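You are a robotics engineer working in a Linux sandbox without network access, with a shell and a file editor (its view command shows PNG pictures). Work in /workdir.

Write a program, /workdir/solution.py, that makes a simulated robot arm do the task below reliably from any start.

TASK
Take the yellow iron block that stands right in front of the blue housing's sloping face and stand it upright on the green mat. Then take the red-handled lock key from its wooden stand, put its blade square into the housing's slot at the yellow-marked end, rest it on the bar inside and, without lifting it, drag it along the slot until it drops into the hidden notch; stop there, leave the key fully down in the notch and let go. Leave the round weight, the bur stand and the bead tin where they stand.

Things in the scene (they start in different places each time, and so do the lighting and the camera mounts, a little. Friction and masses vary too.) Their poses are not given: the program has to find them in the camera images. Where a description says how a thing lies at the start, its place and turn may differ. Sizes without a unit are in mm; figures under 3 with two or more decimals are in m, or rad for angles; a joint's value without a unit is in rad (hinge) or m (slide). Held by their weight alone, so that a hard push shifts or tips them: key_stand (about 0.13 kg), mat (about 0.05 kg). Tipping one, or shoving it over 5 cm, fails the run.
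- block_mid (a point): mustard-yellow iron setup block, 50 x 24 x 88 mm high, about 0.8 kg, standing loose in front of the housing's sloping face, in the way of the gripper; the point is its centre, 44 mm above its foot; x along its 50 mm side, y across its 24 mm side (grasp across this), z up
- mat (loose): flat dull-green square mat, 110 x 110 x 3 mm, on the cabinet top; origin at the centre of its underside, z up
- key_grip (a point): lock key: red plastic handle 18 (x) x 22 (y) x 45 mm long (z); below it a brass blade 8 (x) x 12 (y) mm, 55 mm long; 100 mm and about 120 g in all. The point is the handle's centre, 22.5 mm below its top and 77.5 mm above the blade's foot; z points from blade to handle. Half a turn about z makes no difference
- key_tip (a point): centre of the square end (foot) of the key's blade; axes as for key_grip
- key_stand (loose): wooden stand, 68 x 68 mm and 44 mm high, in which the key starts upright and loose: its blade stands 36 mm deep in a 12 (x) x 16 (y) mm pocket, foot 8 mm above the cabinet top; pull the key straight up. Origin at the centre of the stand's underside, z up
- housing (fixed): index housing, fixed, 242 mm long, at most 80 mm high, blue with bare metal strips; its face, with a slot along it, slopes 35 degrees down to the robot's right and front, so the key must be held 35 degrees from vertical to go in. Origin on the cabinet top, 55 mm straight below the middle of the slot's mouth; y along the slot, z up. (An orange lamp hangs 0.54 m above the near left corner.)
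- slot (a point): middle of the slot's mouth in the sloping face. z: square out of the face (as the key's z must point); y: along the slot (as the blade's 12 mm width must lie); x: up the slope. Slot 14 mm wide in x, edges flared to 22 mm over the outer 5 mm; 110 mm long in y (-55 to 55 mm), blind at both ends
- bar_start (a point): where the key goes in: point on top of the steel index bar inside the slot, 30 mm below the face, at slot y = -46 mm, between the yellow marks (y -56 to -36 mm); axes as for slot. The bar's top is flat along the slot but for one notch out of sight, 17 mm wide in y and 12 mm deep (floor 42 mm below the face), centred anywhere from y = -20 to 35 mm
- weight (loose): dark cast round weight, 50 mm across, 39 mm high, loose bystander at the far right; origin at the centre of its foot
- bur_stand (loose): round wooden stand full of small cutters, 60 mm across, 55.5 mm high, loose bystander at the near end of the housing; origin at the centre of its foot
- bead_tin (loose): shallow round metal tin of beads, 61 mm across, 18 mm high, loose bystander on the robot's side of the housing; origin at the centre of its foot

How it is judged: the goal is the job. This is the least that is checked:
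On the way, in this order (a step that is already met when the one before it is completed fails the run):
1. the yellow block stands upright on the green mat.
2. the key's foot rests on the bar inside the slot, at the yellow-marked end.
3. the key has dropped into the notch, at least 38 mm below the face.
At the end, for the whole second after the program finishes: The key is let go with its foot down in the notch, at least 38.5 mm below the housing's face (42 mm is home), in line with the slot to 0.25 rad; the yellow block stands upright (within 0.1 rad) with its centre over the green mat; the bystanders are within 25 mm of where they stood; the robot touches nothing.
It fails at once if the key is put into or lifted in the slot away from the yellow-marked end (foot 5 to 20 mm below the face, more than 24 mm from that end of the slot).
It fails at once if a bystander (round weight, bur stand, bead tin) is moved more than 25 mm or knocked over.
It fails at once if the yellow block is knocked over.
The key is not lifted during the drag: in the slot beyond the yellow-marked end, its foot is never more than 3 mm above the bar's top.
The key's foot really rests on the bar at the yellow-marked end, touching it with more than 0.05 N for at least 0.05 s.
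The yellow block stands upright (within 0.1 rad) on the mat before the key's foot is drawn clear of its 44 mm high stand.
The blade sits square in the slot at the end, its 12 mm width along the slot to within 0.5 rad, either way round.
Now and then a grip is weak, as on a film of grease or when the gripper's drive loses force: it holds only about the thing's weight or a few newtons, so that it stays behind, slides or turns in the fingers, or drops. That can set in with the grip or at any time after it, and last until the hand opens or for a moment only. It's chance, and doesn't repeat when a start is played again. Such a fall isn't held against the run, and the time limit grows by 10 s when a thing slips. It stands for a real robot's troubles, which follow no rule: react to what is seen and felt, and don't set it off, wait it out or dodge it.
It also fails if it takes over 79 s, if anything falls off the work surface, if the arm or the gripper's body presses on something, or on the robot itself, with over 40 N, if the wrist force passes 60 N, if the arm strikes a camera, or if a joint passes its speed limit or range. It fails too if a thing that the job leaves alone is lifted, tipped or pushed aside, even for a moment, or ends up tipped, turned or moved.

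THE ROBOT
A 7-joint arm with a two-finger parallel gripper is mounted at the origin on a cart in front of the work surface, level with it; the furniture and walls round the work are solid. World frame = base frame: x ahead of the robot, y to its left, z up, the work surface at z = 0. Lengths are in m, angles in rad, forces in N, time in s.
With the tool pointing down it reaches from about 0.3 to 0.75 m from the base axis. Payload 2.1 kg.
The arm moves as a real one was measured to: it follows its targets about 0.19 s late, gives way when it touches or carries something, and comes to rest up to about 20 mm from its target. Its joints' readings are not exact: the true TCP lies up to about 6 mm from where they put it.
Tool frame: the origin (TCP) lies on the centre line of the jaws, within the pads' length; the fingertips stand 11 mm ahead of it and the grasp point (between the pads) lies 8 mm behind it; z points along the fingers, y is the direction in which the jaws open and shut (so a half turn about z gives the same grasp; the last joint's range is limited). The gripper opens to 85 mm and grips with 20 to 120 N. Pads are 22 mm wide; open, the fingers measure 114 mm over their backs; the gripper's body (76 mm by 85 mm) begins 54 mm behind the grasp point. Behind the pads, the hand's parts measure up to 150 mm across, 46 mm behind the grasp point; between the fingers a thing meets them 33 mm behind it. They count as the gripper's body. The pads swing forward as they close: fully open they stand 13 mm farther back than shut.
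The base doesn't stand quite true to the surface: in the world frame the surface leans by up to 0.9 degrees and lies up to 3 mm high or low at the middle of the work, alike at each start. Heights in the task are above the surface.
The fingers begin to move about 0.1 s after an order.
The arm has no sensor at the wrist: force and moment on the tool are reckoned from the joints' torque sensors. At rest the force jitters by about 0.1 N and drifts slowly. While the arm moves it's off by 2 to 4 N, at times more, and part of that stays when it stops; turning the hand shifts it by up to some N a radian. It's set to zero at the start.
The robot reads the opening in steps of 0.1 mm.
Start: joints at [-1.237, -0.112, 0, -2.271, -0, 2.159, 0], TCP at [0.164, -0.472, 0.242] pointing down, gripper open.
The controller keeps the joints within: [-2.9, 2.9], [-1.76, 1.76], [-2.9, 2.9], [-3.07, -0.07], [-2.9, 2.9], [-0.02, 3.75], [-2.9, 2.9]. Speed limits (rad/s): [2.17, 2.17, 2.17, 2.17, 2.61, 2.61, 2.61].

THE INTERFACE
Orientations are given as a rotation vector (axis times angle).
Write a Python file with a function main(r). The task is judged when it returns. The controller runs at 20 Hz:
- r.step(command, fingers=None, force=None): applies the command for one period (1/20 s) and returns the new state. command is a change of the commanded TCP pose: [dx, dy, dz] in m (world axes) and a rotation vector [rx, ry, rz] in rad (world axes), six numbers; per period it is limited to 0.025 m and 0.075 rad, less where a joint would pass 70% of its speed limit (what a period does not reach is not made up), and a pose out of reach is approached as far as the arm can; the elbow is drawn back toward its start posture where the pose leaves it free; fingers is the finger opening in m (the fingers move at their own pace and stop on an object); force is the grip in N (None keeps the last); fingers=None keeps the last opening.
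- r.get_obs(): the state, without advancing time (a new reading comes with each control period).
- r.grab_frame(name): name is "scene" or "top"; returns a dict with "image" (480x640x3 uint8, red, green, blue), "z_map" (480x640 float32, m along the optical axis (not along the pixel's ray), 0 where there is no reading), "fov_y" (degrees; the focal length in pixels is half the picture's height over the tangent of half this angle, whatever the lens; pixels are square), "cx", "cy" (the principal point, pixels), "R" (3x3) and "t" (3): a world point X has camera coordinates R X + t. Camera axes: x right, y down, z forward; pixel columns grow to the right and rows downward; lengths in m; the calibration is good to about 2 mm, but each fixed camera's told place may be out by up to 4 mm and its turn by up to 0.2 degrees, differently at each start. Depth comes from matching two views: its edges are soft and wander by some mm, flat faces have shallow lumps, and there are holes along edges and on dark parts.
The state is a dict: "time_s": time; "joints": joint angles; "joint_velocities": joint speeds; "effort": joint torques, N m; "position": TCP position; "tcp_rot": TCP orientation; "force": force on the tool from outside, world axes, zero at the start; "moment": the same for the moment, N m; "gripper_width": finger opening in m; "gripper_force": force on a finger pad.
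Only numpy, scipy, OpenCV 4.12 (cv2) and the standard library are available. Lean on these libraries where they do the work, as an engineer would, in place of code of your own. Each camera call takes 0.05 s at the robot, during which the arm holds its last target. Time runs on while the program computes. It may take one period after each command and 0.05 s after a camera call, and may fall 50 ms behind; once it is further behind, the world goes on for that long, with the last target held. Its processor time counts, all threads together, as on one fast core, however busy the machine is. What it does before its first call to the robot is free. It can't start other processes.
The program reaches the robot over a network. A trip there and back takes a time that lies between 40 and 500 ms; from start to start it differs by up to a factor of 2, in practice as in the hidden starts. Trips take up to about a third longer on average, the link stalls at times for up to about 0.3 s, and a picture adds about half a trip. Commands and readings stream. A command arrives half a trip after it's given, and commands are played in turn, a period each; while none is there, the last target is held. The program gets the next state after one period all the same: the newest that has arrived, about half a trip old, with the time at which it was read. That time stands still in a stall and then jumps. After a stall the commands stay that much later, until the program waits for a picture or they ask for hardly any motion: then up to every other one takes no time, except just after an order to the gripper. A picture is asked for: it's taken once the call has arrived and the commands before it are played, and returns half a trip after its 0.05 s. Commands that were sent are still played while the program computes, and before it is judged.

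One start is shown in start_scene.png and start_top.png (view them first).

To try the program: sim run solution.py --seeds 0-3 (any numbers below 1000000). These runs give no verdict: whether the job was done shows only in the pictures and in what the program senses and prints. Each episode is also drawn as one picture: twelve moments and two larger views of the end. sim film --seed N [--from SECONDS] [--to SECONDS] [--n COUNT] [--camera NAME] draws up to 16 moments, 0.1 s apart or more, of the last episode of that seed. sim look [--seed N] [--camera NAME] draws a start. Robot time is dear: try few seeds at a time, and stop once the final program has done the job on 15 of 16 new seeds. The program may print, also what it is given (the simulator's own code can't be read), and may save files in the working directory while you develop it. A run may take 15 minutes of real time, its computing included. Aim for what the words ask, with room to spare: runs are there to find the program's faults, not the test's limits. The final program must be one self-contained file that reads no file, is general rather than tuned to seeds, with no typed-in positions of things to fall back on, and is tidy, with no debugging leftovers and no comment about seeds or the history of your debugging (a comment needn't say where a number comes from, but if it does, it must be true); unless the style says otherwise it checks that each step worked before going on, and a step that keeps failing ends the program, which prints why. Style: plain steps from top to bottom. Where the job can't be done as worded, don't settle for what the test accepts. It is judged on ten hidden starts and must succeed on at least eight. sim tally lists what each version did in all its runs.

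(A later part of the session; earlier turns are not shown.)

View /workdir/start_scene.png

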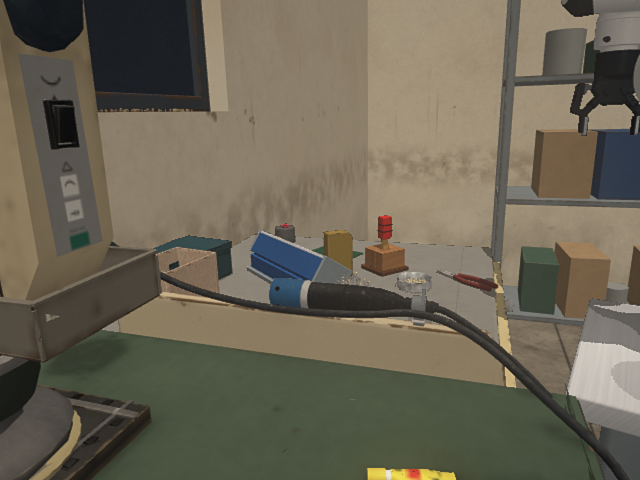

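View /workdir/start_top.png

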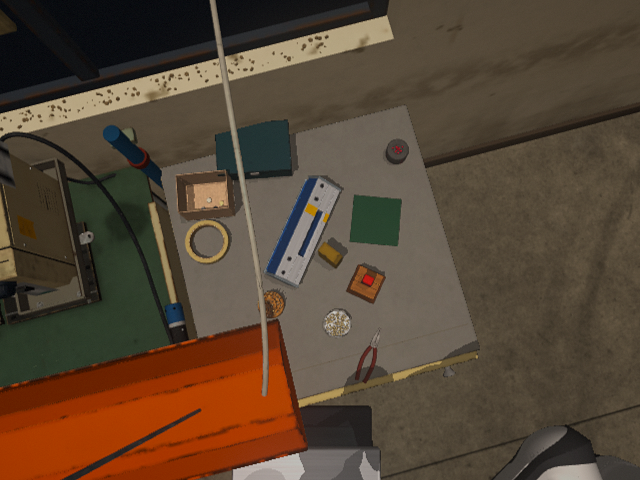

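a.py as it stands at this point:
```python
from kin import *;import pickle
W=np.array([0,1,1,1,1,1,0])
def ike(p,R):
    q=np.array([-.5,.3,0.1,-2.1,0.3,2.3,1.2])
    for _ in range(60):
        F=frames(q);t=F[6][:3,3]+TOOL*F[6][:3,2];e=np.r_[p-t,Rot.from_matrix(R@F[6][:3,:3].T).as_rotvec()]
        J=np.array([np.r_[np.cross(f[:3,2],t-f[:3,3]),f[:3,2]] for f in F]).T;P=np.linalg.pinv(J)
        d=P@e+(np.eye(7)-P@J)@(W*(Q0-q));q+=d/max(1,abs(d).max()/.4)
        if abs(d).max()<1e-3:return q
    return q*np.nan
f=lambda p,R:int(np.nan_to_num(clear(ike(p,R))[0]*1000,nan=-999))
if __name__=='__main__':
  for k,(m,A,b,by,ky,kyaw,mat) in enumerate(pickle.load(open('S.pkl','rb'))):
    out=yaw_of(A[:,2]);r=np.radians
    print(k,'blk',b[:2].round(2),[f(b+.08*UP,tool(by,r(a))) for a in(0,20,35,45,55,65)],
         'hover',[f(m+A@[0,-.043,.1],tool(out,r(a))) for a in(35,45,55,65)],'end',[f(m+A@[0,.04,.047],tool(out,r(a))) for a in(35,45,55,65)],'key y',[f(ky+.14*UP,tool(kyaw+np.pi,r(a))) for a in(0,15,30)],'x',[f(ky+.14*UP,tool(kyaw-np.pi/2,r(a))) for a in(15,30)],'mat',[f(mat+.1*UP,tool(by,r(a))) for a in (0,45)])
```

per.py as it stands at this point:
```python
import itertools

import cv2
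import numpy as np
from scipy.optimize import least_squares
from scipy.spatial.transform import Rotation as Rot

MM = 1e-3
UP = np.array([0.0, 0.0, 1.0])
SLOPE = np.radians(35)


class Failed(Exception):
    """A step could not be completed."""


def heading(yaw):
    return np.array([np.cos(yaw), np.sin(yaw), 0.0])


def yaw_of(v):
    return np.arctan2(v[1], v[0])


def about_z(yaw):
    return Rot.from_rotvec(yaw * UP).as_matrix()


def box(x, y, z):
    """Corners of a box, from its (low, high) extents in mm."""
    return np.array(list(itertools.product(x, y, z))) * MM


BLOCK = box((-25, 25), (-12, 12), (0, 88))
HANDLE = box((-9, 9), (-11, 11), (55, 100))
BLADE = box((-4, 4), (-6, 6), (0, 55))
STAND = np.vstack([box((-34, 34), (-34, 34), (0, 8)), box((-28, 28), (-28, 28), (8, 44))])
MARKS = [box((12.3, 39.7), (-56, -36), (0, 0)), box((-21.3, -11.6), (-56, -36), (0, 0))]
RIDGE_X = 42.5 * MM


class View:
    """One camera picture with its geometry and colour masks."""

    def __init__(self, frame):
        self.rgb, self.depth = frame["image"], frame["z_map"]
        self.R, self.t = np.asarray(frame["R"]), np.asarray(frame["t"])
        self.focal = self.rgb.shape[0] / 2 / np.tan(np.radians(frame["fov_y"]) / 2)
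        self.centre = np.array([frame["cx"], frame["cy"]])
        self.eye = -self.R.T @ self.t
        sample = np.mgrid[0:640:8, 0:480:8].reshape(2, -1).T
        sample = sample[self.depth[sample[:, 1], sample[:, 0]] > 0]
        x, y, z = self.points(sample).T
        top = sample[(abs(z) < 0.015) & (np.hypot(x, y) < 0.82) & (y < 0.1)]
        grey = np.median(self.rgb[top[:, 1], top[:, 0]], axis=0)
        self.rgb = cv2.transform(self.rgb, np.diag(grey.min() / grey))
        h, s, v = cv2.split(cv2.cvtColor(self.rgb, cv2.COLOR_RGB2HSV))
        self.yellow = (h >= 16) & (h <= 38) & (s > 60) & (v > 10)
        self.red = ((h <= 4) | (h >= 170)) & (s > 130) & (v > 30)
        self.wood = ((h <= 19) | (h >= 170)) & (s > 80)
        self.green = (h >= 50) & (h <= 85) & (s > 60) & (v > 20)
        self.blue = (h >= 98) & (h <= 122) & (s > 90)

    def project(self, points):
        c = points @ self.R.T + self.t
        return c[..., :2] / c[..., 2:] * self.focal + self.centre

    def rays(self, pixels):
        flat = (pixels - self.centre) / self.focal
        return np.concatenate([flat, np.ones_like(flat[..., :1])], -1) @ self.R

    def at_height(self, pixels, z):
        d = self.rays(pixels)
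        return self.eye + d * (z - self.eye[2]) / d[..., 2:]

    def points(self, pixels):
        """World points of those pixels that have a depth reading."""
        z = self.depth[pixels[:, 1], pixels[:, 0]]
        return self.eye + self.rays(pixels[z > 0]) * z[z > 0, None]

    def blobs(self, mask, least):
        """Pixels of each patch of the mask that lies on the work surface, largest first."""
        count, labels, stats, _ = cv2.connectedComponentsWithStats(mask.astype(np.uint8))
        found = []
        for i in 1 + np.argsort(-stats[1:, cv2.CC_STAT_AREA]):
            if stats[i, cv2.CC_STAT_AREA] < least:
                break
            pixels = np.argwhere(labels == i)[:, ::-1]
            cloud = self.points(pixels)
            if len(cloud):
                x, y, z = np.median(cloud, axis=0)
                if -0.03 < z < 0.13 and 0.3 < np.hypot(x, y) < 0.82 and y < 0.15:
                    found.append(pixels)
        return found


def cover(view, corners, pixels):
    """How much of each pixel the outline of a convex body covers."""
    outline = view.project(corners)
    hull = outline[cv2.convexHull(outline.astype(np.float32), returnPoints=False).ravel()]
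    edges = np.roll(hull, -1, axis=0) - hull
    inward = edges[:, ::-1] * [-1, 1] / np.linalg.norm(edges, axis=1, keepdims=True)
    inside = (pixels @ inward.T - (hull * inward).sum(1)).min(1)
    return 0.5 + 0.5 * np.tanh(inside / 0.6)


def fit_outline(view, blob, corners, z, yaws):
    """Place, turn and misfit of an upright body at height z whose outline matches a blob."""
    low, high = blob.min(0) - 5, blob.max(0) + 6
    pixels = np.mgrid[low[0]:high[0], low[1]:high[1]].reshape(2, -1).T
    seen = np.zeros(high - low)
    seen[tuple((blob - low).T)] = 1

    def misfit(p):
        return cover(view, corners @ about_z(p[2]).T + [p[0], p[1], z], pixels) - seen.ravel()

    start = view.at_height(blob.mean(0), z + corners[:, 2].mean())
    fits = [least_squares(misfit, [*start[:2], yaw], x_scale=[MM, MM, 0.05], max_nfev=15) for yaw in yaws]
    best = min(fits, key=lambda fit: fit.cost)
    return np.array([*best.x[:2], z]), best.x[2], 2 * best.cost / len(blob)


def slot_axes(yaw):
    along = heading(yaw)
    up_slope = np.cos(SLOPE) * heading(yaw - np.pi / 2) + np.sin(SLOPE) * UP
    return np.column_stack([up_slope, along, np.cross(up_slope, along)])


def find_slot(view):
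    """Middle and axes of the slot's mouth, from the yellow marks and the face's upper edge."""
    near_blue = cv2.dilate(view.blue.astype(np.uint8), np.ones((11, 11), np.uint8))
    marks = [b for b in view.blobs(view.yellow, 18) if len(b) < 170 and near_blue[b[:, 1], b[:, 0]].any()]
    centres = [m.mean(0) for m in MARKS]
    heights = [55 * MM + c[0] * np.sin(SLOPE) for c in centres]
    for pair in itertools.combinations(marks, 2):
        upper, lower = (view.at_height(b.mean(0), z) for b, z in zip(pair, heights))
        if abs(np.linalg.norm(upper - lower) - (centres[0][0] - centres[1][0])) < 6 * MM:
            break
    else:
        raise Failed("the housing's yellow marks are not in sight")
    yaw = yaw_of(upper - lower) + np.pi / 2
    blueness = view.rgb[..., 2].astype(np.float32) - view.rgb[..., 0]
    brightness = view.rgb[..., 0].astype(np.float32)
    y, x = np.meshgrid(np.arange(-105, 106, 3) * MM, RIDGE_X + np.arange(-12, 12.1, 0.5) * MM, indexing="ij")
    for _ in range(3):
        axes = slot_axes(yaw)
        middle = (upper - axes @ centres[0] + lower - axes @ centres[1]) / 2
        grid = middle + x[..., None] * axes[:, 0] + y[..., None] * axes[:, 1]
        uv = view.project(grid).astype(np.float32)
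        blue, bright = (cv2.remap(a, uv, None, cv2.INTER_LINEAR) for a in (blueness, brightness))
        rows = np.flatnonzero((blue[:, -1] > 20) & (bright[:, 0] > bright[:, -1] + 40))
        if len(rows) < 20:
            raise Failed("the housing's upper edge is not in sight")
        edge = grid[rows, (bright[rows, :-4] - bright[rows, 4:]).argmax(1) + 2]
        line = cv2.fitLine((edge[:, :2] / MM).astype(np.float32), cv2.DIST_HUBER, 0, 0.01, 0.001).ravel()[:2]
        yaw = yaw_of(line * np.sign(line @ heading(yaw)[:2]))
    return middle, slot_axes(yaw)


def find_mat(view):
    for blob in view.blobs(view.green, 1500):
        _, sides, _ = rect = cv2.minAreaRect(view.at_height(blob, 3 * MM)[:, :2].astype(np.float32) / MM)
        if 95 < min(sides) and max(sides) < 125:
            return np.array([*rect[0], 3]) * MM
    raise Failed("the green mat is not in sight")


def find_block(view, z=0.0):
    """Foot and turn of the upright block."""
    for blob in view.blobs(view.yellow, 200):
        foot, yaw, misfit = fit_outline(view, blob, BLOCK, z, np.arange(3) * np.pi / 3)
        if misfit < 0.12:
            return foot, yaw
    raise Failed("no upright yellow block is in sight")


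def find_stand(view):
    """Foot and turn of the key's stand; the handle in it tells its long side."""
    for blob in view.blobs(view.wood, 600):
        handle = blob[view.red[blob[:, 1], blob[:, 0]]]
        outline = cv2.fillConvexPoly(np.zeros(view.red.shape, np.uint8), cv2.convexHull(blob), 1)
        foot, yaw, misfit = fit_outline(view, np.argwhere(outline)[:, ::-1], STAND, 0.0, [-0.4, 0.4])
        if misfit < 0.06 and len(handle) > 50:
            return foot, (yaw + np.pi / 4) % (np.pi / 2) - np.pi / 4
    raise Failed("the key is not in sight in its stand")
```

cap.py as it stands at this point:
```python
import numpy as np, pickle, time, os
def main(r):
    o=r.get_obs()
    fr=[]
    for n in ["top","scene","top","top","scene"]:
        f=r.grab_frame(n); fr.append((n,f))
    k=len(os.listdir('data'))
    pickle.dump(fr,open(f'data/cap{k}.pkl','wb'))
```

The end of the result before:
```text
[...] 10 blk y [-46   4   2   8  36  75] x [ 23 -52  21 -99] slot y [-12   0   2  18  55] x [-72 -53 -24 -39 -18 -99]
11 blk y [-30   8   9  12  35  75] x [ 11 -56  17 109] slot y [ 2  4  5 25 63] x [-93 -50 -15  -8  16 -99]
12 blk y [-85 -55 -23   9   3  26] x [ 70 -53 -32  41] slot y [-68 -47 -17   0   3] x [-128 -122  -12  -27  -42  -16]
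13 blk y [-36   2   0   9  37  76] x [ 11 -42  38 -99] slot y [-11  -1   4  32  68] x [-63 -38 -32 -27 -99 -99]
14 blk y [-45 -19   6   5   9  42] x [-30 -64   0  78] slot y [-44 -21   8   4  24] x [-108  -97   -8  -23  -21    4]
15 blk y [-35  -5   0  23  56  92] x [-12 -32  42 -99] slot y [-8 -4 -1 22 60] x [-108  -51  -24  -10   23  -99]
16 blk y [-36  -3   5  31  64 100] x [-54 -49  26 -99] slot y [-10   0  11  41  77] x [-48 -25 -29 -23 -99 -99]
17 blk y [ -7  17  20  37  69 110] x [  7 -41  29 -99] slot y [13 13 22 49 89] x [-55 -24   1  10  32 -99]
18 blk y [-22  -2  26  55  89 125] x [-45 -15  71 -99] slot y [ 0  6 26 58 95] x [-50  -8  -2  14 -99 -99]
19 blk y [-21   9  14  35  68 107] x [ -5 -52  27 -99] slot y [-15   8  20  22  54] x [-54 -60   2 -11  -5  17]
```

```bash
cd /workdir; cat > p1.py <<'E'
"""Stand the yellow block on the mat, then put the lock key into the slot and drag it into the notch.

The lamp hangs in the forearm's way, so both things are gripped with the hand leaning to the robot's
right. The leans and the paths are chosen with a sphere model of the arm. Poses are 4 x 4 matrices.
"""
import itertools

import cv2
import numpy as np
from scipy.optimize import least_squares
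from scipy.spatial.transform import Rotation as Rot

MM = 1e-3
DT = 0.05
X, Y, Z = np.eye(3)


class Failed(Exception):
    """A step could not be completed."""


# ---------------------------------------------------------------- geometry

def pose(place=(0, 0, 0), turn=(0, 0, 0)):
    T = np.eye(4)
    T[:3, :3], T[:3, 3] = Rot.from_rotvec(turn).as_matrix(), place
    return T


def shifted(T, offset):
    """The pose moved by an offset in world axes."""
    return pose(offset) @ T


def apply(T, points):
    return points @ T[:3, :3].T + T[:3, 3]


def gap(A, B):
    """Shift and turn, in world axes, that lead from pose A to pose B."""
    turn = Rot.from_matrix(B[..., :3, :3] @ np.swapaxes(A[..., :3, :3], -1, -2)).as_rotvec()
    return np.concatenate([B[..., :3, 3] - A[..., :3, 3], turn], -1)


def moved(T, change):
    """The pose after one or many such shifts and turns."""
    out = np.zeros(change.shape[:-1] + (4, 4))
    turn = Rot.from_rotvec(change[..., 3:].reshape(-1, 3)).as_matrix().reshape(change.shape[:-1] + (3, 3))
    out[..., :3, :3], out[..., :3, 3], out[..., 3, 3] = turn @ T[:3, :3], T[:3, 3] + change[..., :3], 1
    return out


def yaw_of(v):
    return np.arctan2(v[1], v[0])


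def box(x, y, z):
    """Corners of a box, from its (low, high) extents in mm."""
    return np.array(list(itertools.product(x, y, z))) * MM


def box_distance(points, T, corners):
    local = (points - T[:3, 3]) @ T[:3, :3]
    beyond = np.maximum(corners.min(0) - local, local - corners.max(0))
    return np.linalg.norm(np.maximum(beyond, 0), axis=-1) + np.minimum(beyond.max(-1), 0)


# Shapes. The block, the key and the stand have their origin at the foot, the housing at the slot's mouth.
BLOCK = box((-25, 25), (-12, 12), (0, 88))
HANDLE = box((-9, 9), (-11, 11), (55, 100))
BLADE = box((-4, 4), (-6, 6), (0, 55))
STAND = np.vstack([box((-34, 34), (-34, 34), (0, 8)), box((-28, 28), (-28, 28), (8, 44))])
HOUSING = box((-23, 43), (-121, 121), (-60, 0))
MARKS = np.array([[26.0, -46, 0], [-16.5, -46, 0]]) * MM
RIDGE_X = 42.5 * MM
SLOPE = np.radians(35)
MOUTH_HEIGHT = 55 * MM
BAR_DEPTH, NOTCH_DEPTH = 30 * MM, 42 * MM
ENTRY_Y, LAST_Y = -44 * MM, 40 * MM
MAT_HEIGHT = 3 * MM
KEY_IN_STAND = pose(8 * MM * Z)
LAMP_HEIGHT = 0.54
LAMP_SECTION = np.array([(0, 0), (4, 25), (26, 62), (54, 88), (122, 88), (150, 62), (172, 25), (176, 0)]) * MM


# ---------------------------------------------------------------- seeing

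class View:
    """One camera picture with its geometry and its colour masks."""

    def __init__(self, frame):
        self.depth = frame["z_map"]
        self.R, self.t = np.asarray(frame["R"]), np.asarray(frame["t"])
        self.focal = self.depth.shape[0] / 2 / np.tan(np.radians(frame["fov_y"]) / 2)
        self.centre = np.array([frame["cx"], frame["cy"]])
        self.eye = -self.R.T @ self.t
        # The grey cabinet top serves as the white balance.
        sample = np.argwhere(self.depth[::4, ::4] > 0)[:, ::-1] * 4
        cloud = self.points(sample)
        top = sample[over_work(cloud) & (abs(cloud[:, 2]) < 15 * MM)]
        grey = np.median(frame["image"][top[:, 1], top[:, 0]], axis=0)
        self.rgb = cv2.transform(frame["image"], np.diag(grey.min() / grey))
        h, s, v = cv2.split(cv2.cvtColor(self.rgb, cv2.COLOR_RGB2HSV))
        self.yellow = (h >= 16) & (h <= 38) & (s > 60) & (v > 10)
        self.red = ((h <= 4) | (h >= 170)) & (s > 130) & (v > 30)
        self.orange = ((h <= 19) | (h >= 170)) & (s > 80)
        self.green = (h >= 50) & (h <= 90) & (s > 60) & (v > 20)
        self.blue = (h >= 98) & (h <= 122) & (s > 90)
        self.bright = v > 1.3 * grey.min()

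    def project(self, points):
        c = points @ self.R.T + self.t
        return c[..., :2] / c[..., 2:] * self.focal + self.centre

    def rays(self, pixels):
        flat = (pixels - self.centre) / self.focal
        return np.concatenate([flat, np.ones_like(flat[..., :1])], -1) @ self.R

    def at_height(self, pixels, z):
        d = self.rays(pixels)
        return self.eye + d * (z - self.eye[2]) / d[..., 2:]

    def points(self, pixels):
        """World points of those pixels that have a depth reading."""
        z = self.depth[pixels[:, 1], pixels[:, 0]]
        return self.eye + self.rays(pixels[z > 0]) * z[z > 0, None]

    def heights(self):
        """Height of what each pixel sees; NaN without a reading."""
        rows, cols = np.indices(self.depth.shape)
        z = self.eye[2] + self.rays(np.stack([cols, rows], -1))[..., 2] * self.depth
        return np.where(self.depth > 0, z, np.nan)

    def outline(self, points, grow=0):
        """Mask of the convex outline of world points, grown by some pixels."""
        hull = cv2.convexHull(self.project(points).round().astype(np.int32))
        mask = cv2.fillConvexPoly(np.zeros(self.depth.shape, np.uint8), hull, 1)
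        return cv2.dilate(mask, np.ones((2 * grow + 1,) * 2, np.uint8)) > 0

    def blobs(self, mask, least, most=np.inf):
        """Pixels of each patch of the mask that lies on the work surface, largest first."""
        _, labels, stats, _ = cv2.connectedComponentsWithStats(mask.astype(np.uint8))
        found = []
        for i in 1 + np.argsort(-stats[1:, cv2.CC_STAT_AREA]):
            left, top, width, height, area = stats[i]
            if least <= area <= most:
                pixels = np.argwhere(labels[top:top + height, left:left + width] == i)[:, ::-1] + (left, top)
                cloud = self.points(pixels)
                if len(cloud) and over_work(np.median(cloud, axis=0)):
                    found.append(pixels)
        return found


def over_work(points):
    """Whether points are low over the surface, within reach and not far left of the lamp's end."""
    x, y, z = points.T
    return (abs(np.hypot(x, y) - 0.57) < 0.27) & (y < 0.15) & (z > -0.03) & (z < 0.13)


def cover(view, corners, pixels):
    """How much of each pixel the outline of a convex body covers."""
    outline = view.project(corners)
    hull = outline[cv2.convexHull(outline.astype(np.float32), returnPoints=False).ravel()]
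    edges = np.roll(hull, -1, axis=0) - hull
    inward = edges[:, ::-1] * [-1, 1] / np.linalg.norm(edges, axis=1, keepdims=True)
    inside = (pixels @ inward.T - (hull * inward).sum(1)).min(1)
    return 0.5 + 0.5 * np.tanh(inside / 0.6)


def fit_outline(view, blob, corners, z, yaws):
    """Pose and misfit of a body resting at height z whose outline matches a blob's."""
    low, high = blob.min(0) - 5, blob.max(0) + 6
    pixels = np.mgrid[low[0]:high[0], low[1]:high[1]].reshape(2, -1).T
    seen = np.zeros((high - low)[::-1], np.uint8)
    seen = cv2.fillConvexPoly(seen, cv2.convexHull((blob - low).astype(np.int32)), 1).T.ravel()

    def misfit(p):
        return cover(view, apply(pose([p[0], p[1], z], p[2] * Z), corners), pixels) - seen

    start = view.at_height(blob.mean(0), z + corners[:, 2].mean())
    fits = [least_squares(misfit, [*start[:2], yaw], x_scale=[MM, MM, 0.05], max_nfev=12) for yaw in yaws]
    best = min(fits, key=lambda fit: fit.cost)
    return pose([*best.x[:2], z], best.x[2] * Z), 2 * best.cost / len(blob)


def find_slot(view):
    """Pose of the slot's mouth, from the two yellow marks and the face's upper edge."""
    near_blue = cv2.dilate(view.blue.astype(np.uint8), np.ones((11, 11), np.uint8))
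    vivid = view.yellow & (view.rgb[..., 2] < 0.4 * view.rgb[..., 0])
    marks = [b for b in view.blobs(vivid, 15, 170) if near_blue[b[:, 1], b[:, 0]].any()]
    heights = MOUTH_HEIGHT + MARKS[:, 0] * np.sin(SLOPE)
    for pair in itertools.combinations(marks, 2):
        spots = np.array([view.at_height(b.mean(0), z) for b, z in zip(pair, heights)])
        if abs(np.linalg.norm(spots[0] - spots[1]) - np.ptp(MARKS[:, 0])) < 6 * MM:
            break
    else:
        raise Failed("the housing's yellow marks are not in sight")

    def slot_at(yaw):
        T = pose(turn=(yaw - np.pi / 2) * Z) @ pose(turn=-SLOPE * Y)
        return shifted(T, (spots - apply(T, MARKS)).mean(0))

    slot = slot_at(yaw_of(spots[0] - spots[1]) + np.pi / 2)
    y, x = np.meshgrid(np.arange(-105, 106, 3) * MM, RIDGE_X + np.arange(-12, 12.1, 0.5) * MM, indexing="ij")
    for _ in range(3):
        grid = apply(slot, np.stack([x, y, 0 * x], -1))
        red, _, blue = cv2.split(cv2.remap(view.rgb, view.project(grid).astype(np.float32), None, cv2.INTER_LINEAR))
        red = red.astype(float)
        rows = np.flatnonzero((blue[:, -1] > red[:, -1] + 20) & (red[:, 0] > red[:, -1] + 40))
        if len(rows) < 20:
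            raise Failed("the housing's upper edge is not in sight")
        edge = grid[rows, (red[rows, :-4] - red[rows, 4:]).argmax(1) + 2]
        line = cv2.fitLine((edge[:, :2] / MM).astype(np.float32), cv2.DIST_HUBER, 0, 0.01, 0.001).ravel()[:2]
        slot = slot_at(yaw_of(line * np.sign(line @ slot[:2, 1])))
    return slot


def find_mat(view):
    for blob in view.blobs(view.green, 1500):
        middle, sides, angle = cv2.minAreaRect((view.at_height(blob, MAT_HEIGHT)[:, :2] / MM).astype(np.float32))
        if 95 < min(sides) and max(sides) < 125:
            return pose([middle[0] * MM, middle[1] * MM, MAT_HEIGHT], np.radians(angle) * Z)
    raise Failed("the green mat is not in sight")


def find_block(view, slot):
    """Pose of the upright block, its x pointing toward the robot's left."""
    face = view.outline(apply(slot, HOUSING * [1, 1, 0]))
    for blob in view.blobs(view.yellow & ~face, 200, 650):
        block, misfit = fit_outline(view, blob, BLOCK, 0.0, np.arange(3) * np.pi / 3)
        if misfit < 0.12:
            return block if block[1, 0] > 0 else block @ pose(turn=np.pi * Z)
    raise Failed("no upright yellow block is in sight")


def find_stand(view):
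    """Pose of the stand with the key in it; of its four ways round, the one whose x points ahead."""
    for blob in view.blobs(view.orange, 600, 1400):
        stand, misfit = fit_outline(view, blob, STAND, 0.0, [-0.4, 0.4])
        if misfit < 0.08 and view.red[blob[:, 1], blob[:, 0]].sum() > 50:
            return stand @ pose(turn=-np.round(yaw_of(stand[:, 0]) / (np.pi / 2)) * np.pi / 2 * Z)
    raise Failed("the key is not in sight in its stand")


def find_lamp(view):
    """Pose of the lamp's near right lower corner, with y along the lamp."""
    high = cv2.dilate((view.orange & (view.heights() > LAMP_HEIGHT)).astype(np.uint8), np.ones((7, 7), np.uint8))
    _, labels, stats, _ = cv2.connectedComponentsWithStats(high & view.orange)
    if len(stats) < 2 or stats[1:, cv2.CC_STAT_AREA].max() < 5000:
        raise Failed("the lamp is not in sight")
    rim = view.at_height(np.argwhere(labels == 1 + stats[1:, cv2.CC_STAT_AREA].argmax())[:, ::-1], LAMP_HEIGHT)
    angle = cv2.minAreaRect((rim[:, :2] / MM).astype(np.float32))[2]
    axes = pose(turn=np.radians((angle + 45) % 90 - 45) * Z)
    return axes @ pose((rim @ axes[:3, :3]).min(0))


def find_clutter(view, known):
    """Boxes round everything else on the surface that is high, bright or red."""
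    heights = view.heights()
    mask = (heights > 25 * MM) & (heights < 0.13) | view.bright | view.red
    for T, corners in known:
        mask &= ~view.outline(apply(T, corners), grow=6)
    mask = cv2.morphologyEx(mask.astype(np.uint8), cv2.MORPH_CLOSE, np.ones((7, 7), np.uint8))
    clutter = []
    for blob in view.blobs(mask, 60, 1500):
        top = np.clip(np.percentile(view.points(blob)[:, 2], 75) + 10 * MM, 20 * MM, 60 * MM)
        (x, y), (a, b), angle = cv2.minAreaRect((view.at_height(blob, top / 2)[:, :2] / MM).astype(np.float32))
        corners = box((-a / 2, a / 2), (-b / 2, b / 2), (0, top / MM))
        clutter.append((pose([x * MM, y * MM, 0], np.radians(angle) * Z), corners))
    return clutter


E
cat > p2.py <<'E'
# ---------------------------------------------------------------- planning

# Each joint's frame in the one before it (modified Denavit-Hartenberg: a, alpha, d).
LINKS = [pose(a * X, np.radians(alpha) * X) @ pose(d * Z) for a, alpha, d in [
    (0, 0, 0.333), (0, -90, 0), (0, 90, 0.316), (0.0825, 90, 0), (-0.0825, -90, 0.384), (0, 90, 0), (0.088, 90, 0)]]
TCP = pose(0.2694 * Z)
START_JOINTS = np.array([-1.237, -0.112, 0, -2.271, 0, 2.159, 0])
JOINT_LOW = np.array([-2.9, -1.76, -2.9, -3.07, -2.9, -0.02, -2.9])
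JOINT_HIGH = np.array([2.9, 1.76, 2.9, -0.6, 2.9, 3.75, 2.9])
ELBOW_PULL = 0.028 * np.array([0, 1, 1, 1, 1, 1, 0])  # the controller's pull to the start posture, per period

# Spheres (x, y, z, radius in mm) round the arm's links, by link index, and round the hand, in the tool frame.
ARM_SPHERES = {
    2: [(0, 0, -80, 60), (82, 56, 0, 55), (82, 20, 0, 55)],
    3: [(0, 0, 20, 55), (-82, 110, 0, 58), (-80, 70, 0, 57), (-40, 35, 25, 55)],
    4: [(0, 0, -230, 58), (0, 25, -190, 58), (0, 55, -150, 45), (0, 70, -110, 39), (0, 80, -60, 39), (0, 80, 0, 52)],
    5: [(0, 0, 0, 54), (88, 35, 0, 48), (88, -10, 0, 48)]}
HAND_SPHERES = np.array(
    [(0, 0, -220, 47), (0, 0, -185, 47), (42, 42, -185, 28), (0, 0, -150, 41), (0, 0, -122, 41), (0, 0, -95, 40)]
    + [(0, side * y, z, r) for side in (-1, 1) for y, z, r in [(45, -80, 22), (50, -54, 22), (40, -27, 15), (37, -2, 14)]]) * MM
BLOCK_SPHERES = np.array([(x, 0, z, 14) for x in (-14, 0, 14) for z in (14, 36, 58, 76)]) * MM
KEY_SPHERES = np.array([(0, 0, 7, 7), (0, 0, 25, 7), (0, 0, 43, 7), (0, 0, 66, 14), (0, 0, 88, 14)]) * MM
ROOM = 25 * MM  # clearance beyond this counts as no better


def link_frames(q):
    T, frames = np.eye(4), []
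    for link, angle in zip(LINKS, q.T):
        spin = np.tile(np.eye(4), (len(q), 1, 1))
        spin[:, 0, 0] = spin[:, 1, 1] = np.cos(angle)
        spin[:, 1, 0], spin[:, 0, 1] = np.sin(angle), -np.sin(angle)
        T = T @ link @ spin
        frames.append(T)
    return np.stack(frames, 1)


def joint_step(q, hands, periods):
    """The controller's step toward each hand pose, with the elbow's drift over some periods."""
    frames = link_frames(q)
    tcp, axes = frames[:, 6] @ TCP, frames[:, :, :3, 2]
    Jt = np.concatenate([np.cross(axes, tcp[:, None, :3, 3] - frames[:, :, :3, 3]), axes], 2)
    J, pull = Jt.transpose(0, 2, 1), (periods * ELBOW_PULL * (START_JOINTS - q))[..., None]
    step = (pull + Jt @ np.linalg.solve(J @ Jt + 1e-5 * np.eye(6), gap(tcp, hands)[..., None] - J @ pull))[..., 0]
    return q + step / np.maximum(1, abs(step).max(1, keepdims=True) / 0.5)


def resting_joints(hands):
    """The joints at which the arm comes to rest at each hand pose."""
    q = np.tile([-0.6, 0.3, 0.2, -2.1, 0.4, 2.3, 0.0], (len(hands), 1))
    q[:, 6] = (np.pi - 0.5 - np.arctan2(hands[:, 1, 1], hands[:, 0, 1]) - np.pi / 2) % (2 * np.pi) - np.pi
    for _ in range(12):
        q = joint_step(q, hands, 28)
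    q[:, 6] = (q[:, 6] + np.pi) % (2 * np.pi) - np.pi
    return q


def placed(spheres, frames):
    """Centres and radii of spheres fixed in each of many frames."""
    return spheres[:, :3] @ frames[:, :3, :3].transpose(0, 2, 1) + frames[:, None, :3, 3], spheres[:, 3]


def clearance(spheres, frames, things):
    """Least distance from the spheres in each frame to the things."""
    centres, radii = placed(spheres, frames)
    return np.min([box_distance(centres, *thing) - radii for thing in things], axis=(0, 2))


def lamp_clearance(centres, radii, lamp):
    local = (centres - lamp[:3, 3]) @ lamp[:3, :3]
    to_corner, edges = local[..., None, ::2] - LAMP_SECTION, np.roll(LAMP_SECTION, -1, 0) - LAMP_SECTION
    along = np.clip((to_corner * edges).sum(-1) / (edges ** 2).sum(-1), 0, 1)
    beside = np.linalg.norm(to_corner - along[..., None] * edges, axis=-1).min(-1)
    inside = (to_corner[..., 0] * edges[:, 1] > to_corner[..., 1] * edges[:, 0]).all(-1)
    return (np.where(inside, -local[..., 1], np.hypot(beside, np.minimum(local[..., 1], 0))) - radii).min(1)


def room(hands, lamp, things, q=None):
    """Clearance of the arm and the hand at each hand pose; negative also where the pose is out of reach."""
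    q = resting_joints(hands) if q is None else q
    frames = link_frames(q)
    arm = {link: np.array(spheres) * MM for link, spheres in ARM_SPHERES.items()}
    centres, radii = placed(HAND_SPHERES, hands)
    return np.min([lamp_clearance(*placed(spheres, frames[:, link]), lamp) for link, spheres in arm.items()] + [
        clearance(arm[5], frames[:, 5], things), clearance(HAND_SPHERES, hands, things),
        (centres[..., 2] - radii).min(1) + 15 * MM,
        0.15 * (np.minimum(q - JOINT_LOW, JOINT_HIGH - q).min(1) - 0.1),
        2 * ROOM - 5 * np.linalg.norm(gap(frames[:, 6] @ TCP, hands), axis=1)], axis=0)


def grip_pose(x, z, pitch, flip):
    """The hand's pose in a thing's frame: grasp point at (x, 0, z) mm, jaws along y, leaning toward -x."""
    return pose(np.array([x, 0, z]) * MM, -pitch * Y) @ pose(turn=np.pi * X) @ pose(8 * MM * Z, flip * np.pi * Z)


def plan_key(key, slot, lamp, things):
    """The key's pose (either way round) and the grip that leave most room both at the stand and at the slot."""
    in_slot = [slot @ pose(p) for p in [(0, ENTRY_Y, 0.02), (0, ENTRY_Y, -BAR_DEPTH), (0, 0, -NOTCH_DEPTH), (0, LAST_Y, -NOTCH_DEPTH)]]
    options = [(key @ pose(turn=way * np.pi * Z), grip_pose(0, 82, pitch, flip), pitch)
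               for pitch in np.radians(np.arange(0, 46, 5)) for way in (0, 1) for flip in (0, 1)]
    hands = np.array([[T @ grip for T in [k, shifted(k, 0.06 * Z), *in_slot]] for k, grip, _ in options])
    least = room(hands.reshape(-1, 4, 4), lamp, things).reshape(len(options), -1)
    score = np.minimum(least, ROOM)
    best = np.argmax(score.min(1) + 0.2 * score.mean(1) - 4 * MM * np.array([o[2] for o in options]))
    log('key', np.degrees(options[best][2]).round(), best % 4, (least[best] / MM).round())
    return *options[best][:2], hands[best]


def curves(start, goal, bends, share):
    """Hand poses at shares of the way along paths from start to goal that bow out by the bends."""
    return moved(start, share[:, None] * gap(start, goal) + (4 * share * (1 - share))[:, None] * bends[:, None])


def path_room(q, paths, lamp, things, load=None):
    """Clearance along each path, starting from joints q, and the joints along it."""
    joints = [np.tile(q, (len(paths), 1))]
    for hands in paths.transpose(1, 0, 2, 3):
        joints.append(joint_step(joint_step(joints[-1], hands, 2), hands, 2))
    joints, hands = np.stack(joints[1:], 1), paths.reshape(-1, 4, 4)
    least = room(hands, lamp, things, joints.reshape(-1, 7))
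    if load:
        least = np.minimum(least, clearance(load[0], hands @ load[1], things))
    return least.reshape(paths.shape[:2]), joints


def plan_path(start, goal, q, lamp, things, load=None, rises=(0, 0.04, 0.08, 0.13)):
    """The least bowed path with room; `load` is the spheres and tool-frame pose of a thing carried."""
    turn = gap(start, goal)[3:]
    bends = np.array([[x, y, z, *(early * turn)] for x in (0, -0.06, 0.06) for y in (0, -0.06, -0.12, 0.05)
                      for z in rises for early in (0, -0.2, 0.2)])
    bends = bends[np.argsort(np.linalg.norm(bends * [1, 1, 1, 0.1, 0.1, 0.1], axis=1), kind="stable")]
    best = None
    for batch in np.split(bends, [8, 40]):
        least, joints = path_room(q, curves(start, goal, batch, np.linspace(0, 1, 15)), lamp, things, load)
        enough = np.clip(least[:, [0, -1]].min(1, keepdims=True), 0, ROOM)
        score = np.minimum(least, ROOM).min(1) + 0.3 * np.minimum(least, ROOM).mean(1) - 0.02 * np.linalg.norm(batch[:, :3], axis=1)
        i = score.argmax()
        if best is None or score[i] > best[0]:
            best = score[i], batch[i], least[i].min(), abs(np.diff(joints[i], axis=0)).max() * 14
        if least[i].min() >= 0.8 * enough[i, 0] > 0:
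            break
    return best[1:]


def plan_block(block, mat, lamp, things, later_hands):
    """The grip on the block and its place on the mat, clear of the hand's poses in the later steps."""
    options = [(block @ pose(turn=way * np.pi * Z), grip_pose(-8, 73, pitch, flip), pitch)
               for pitch in np.radians(np.arange(30, 81, 5)) for way in (0, 1) for flip in (0, 1)]
    hands = np.array([[shifted(b, up * Z) @ grip for up in (0, 0.05)] for b, grip, _ in options])
    least = room(hands.reshape(-1, 4, 4), lamp, things).reshape(len(options), -1).min(1)
    best = np.argmax(np.minimum(least, ROOM) - 4 * MM * np.array([o[2] for o in options]))
    block, grip, _ = options[best]
    log('block', np.degrees(options[best][2]).round(), best % 4, (least[best] / MM).round())

    spots = [(apply(mat, np.array([x, y, 0]) * MM), turn) for x in (-18, 0, 18) for y in (-18, 0, 18)
             for turn in np.radians(np.arange(-75, 76, 15))]
    places = np.array([pose(p, (yaw_of(block[:, 0]) + turn) * Z) for p, turn in spots])
    least = np.min([room(places @ grip, lamp, things), room(shifted(places, 0.05 * Z) @ grip, lamp, things),
                    clearance(BLOCK_SPHERES, places, things),
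                    [clearance(HAND_SPHERES, later_hands, [(T, BLOCK)]).min() for T in places]], axis=0)
    effort = [0.1 * np.linalg.norm(p - mat[:3, 3]) + 3 * MM * abs(turn) for p, turn in spots]
    best = np.argmax(np.minimum(least, 1.4 * ROOM) - effort)
    log('place', np.degrees(spots[best][1]).round(), (least[best] / MM).round())
    return block, grip, places[best]


E
cat > a.py <<'E'
exec(open('p1.py').read()+open('p2.py').read())
import pickle,time
def log(*a):print(*a,end=' | ')
ims=[]
for k in range(20):
    t=time.time();v=View(pickle.load(open(f'data/cap{k}.pkl','rb'))[0][1])
    slot=find_slot(v);mat=find_mat(v);block=find_block(v,slot);stand=find_stand(v);lamp=find_lamp(v);key=stand@KEY_IN_STAND
    cl=find_clutter(v,[(slot,HOUSING),(stand,STAND),(key,HANDLE),(block,BLOCK)])
    im=v.rgb[...,::-1].copy()
    for T,c in cl+[(slot,HOUSING*[1,1,0]),(stand,STAND),(block,BLOCK)]:cv2.polylines(im,[cv2.convexHull(v.project(apply(T,c)).round().astype(np.int32))],True,(255,0,255))
    print(k,lamp[:2,3].round(3),round(yaw_of(lamp[:,0]),2),len(cl),round(time.time()-t,2),end=' ')
    base=[(slot,HOUSING),(stand,STAND)]+cl
    key2,kg,later=plan_key(key,slot,lamp,base+[(mat,BLOCK)])
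    block,bg,place=plan_block(block,mat,lamp,base+[(key,HANDLE)],later)
    key2,kg,later=plan_key(key,slot,lamp,base+[(place,BLOCK)])
    cv2.polylines(im,[cv2.convexHull(v.project(apply(place,BLOCK*[1,1,0])).round().astype(np.int32))],True,(0,255,255))
    print(round(time.time()-t,2))
    H0=(link_frames(START_JOINTS[None])[0,6]@TCP)
    def pp(a,b,th,**kw):
        bend,l,j=plan_path(a,b,resting_joints(a[None])[0],lamp,th,**kw);print('      ',bend[:3],int(l/MM),round(j,1),end='');return bend
    up=lambda T,z:shifted(T,z*Z)
    pp(H0,up(block,.05)@bg,base+[(key,HANDLE),(block,BLOCK)])
    for h in(.015,.04,.07):
        bend=pp(up(block,h)@bg,up(place,h)@bg,base+[(key,HANDLE)],load=(BLOCK_SPHERES,np.linalg.inv(bg)),rises=(0,))
        if h==.015:
            P=curves(up(block,h)@bg,up(place,h)@bg,bend[None],np.linspace(0,1,20))[0]@np.linalg.inv(bg);cv2.polylines(im,[v.project(P[:,:3,3]).astype(np.int32)],False,(0,255,255))
    pp(up(place,.05)@bg,up(key2,.06)@kg,base+[(key,HANDLE),(place,BLOCK)])
    pp(up(key2,.06)@kg,later[2],base+[(place,BLOCK)],load=(KEY_SPHERES,np.linalg.inv(kg)))
    print('  ',round(time.time()-t,2))
    ims.append(cv2.resize(im[110:390,210:470],None,fx=1.5,fy=1.5))
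cv2.imwrite('pics/all.png',np.vstack([np.hstack(ims[i:i+5]) for i in range(0,20,5)]))
E
OMP_NUM_THREADS=1 python a.py
```

View /workdir/pics/all.png

```text
0 [ 0.241 -0.022] 0.24 3 0.23 key 45.0 3 [28. 26. 49. 34. 22. 21.] | block 45.0 0 35.0 | place 0.0 43.0 | key 45.0 3 [28. 26. 49. 34. 22. 21.] | 0.33
       [0. 0. 0.] 25 3.7       [ 0.   -0.06  0.  ] 12 0.9       [ 0.   -0.06  0.  ] 13 0.9       [ 0.   -0.06  0.  ] 30 0.9       [ 0.06 -0.12  0.04] 25 2.9       [0. 0. 0.] 16 2.0   0.56
1 [ 0.246 -0.026] 0.25 2 0.21 key 30.0 3 [11. 34. 32. 18. 11. 19.] | block 65.0 1 23.0 | place 0.0 37.0 | key 30.0 3 [11. 34. 32. 18. 11. 19.] | 0.3
       [0. 0. 0.] 26 2.6
Traceback (most recent call last):
  File "/workdir/a.py", line 24, in <module>
    bend=pp(up(block,h)@bg,up(place,h)@bg,base+[(key,HANDLE)],load=(BLOCK_SPHERES,np.linalg.inv(bg)),rises=(0,))
  File "/workdir/a.py", line 20, in pp
    bend,l,j=plan_path(a,b,resting_joints(a[None])[0],lamp,th,**kw);print('      ',bend[:3],int(l/MM),round(j,1),end='');return bend
             ~~~~~~~~~^^^^^^^^^^^^^^^^^^^^^^^^^^^^^^^^^^^^^^^^^^^^^
  File "<string>", line 408, in plan_path
ValueError: attempt to get argmax of an empty sequence
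```

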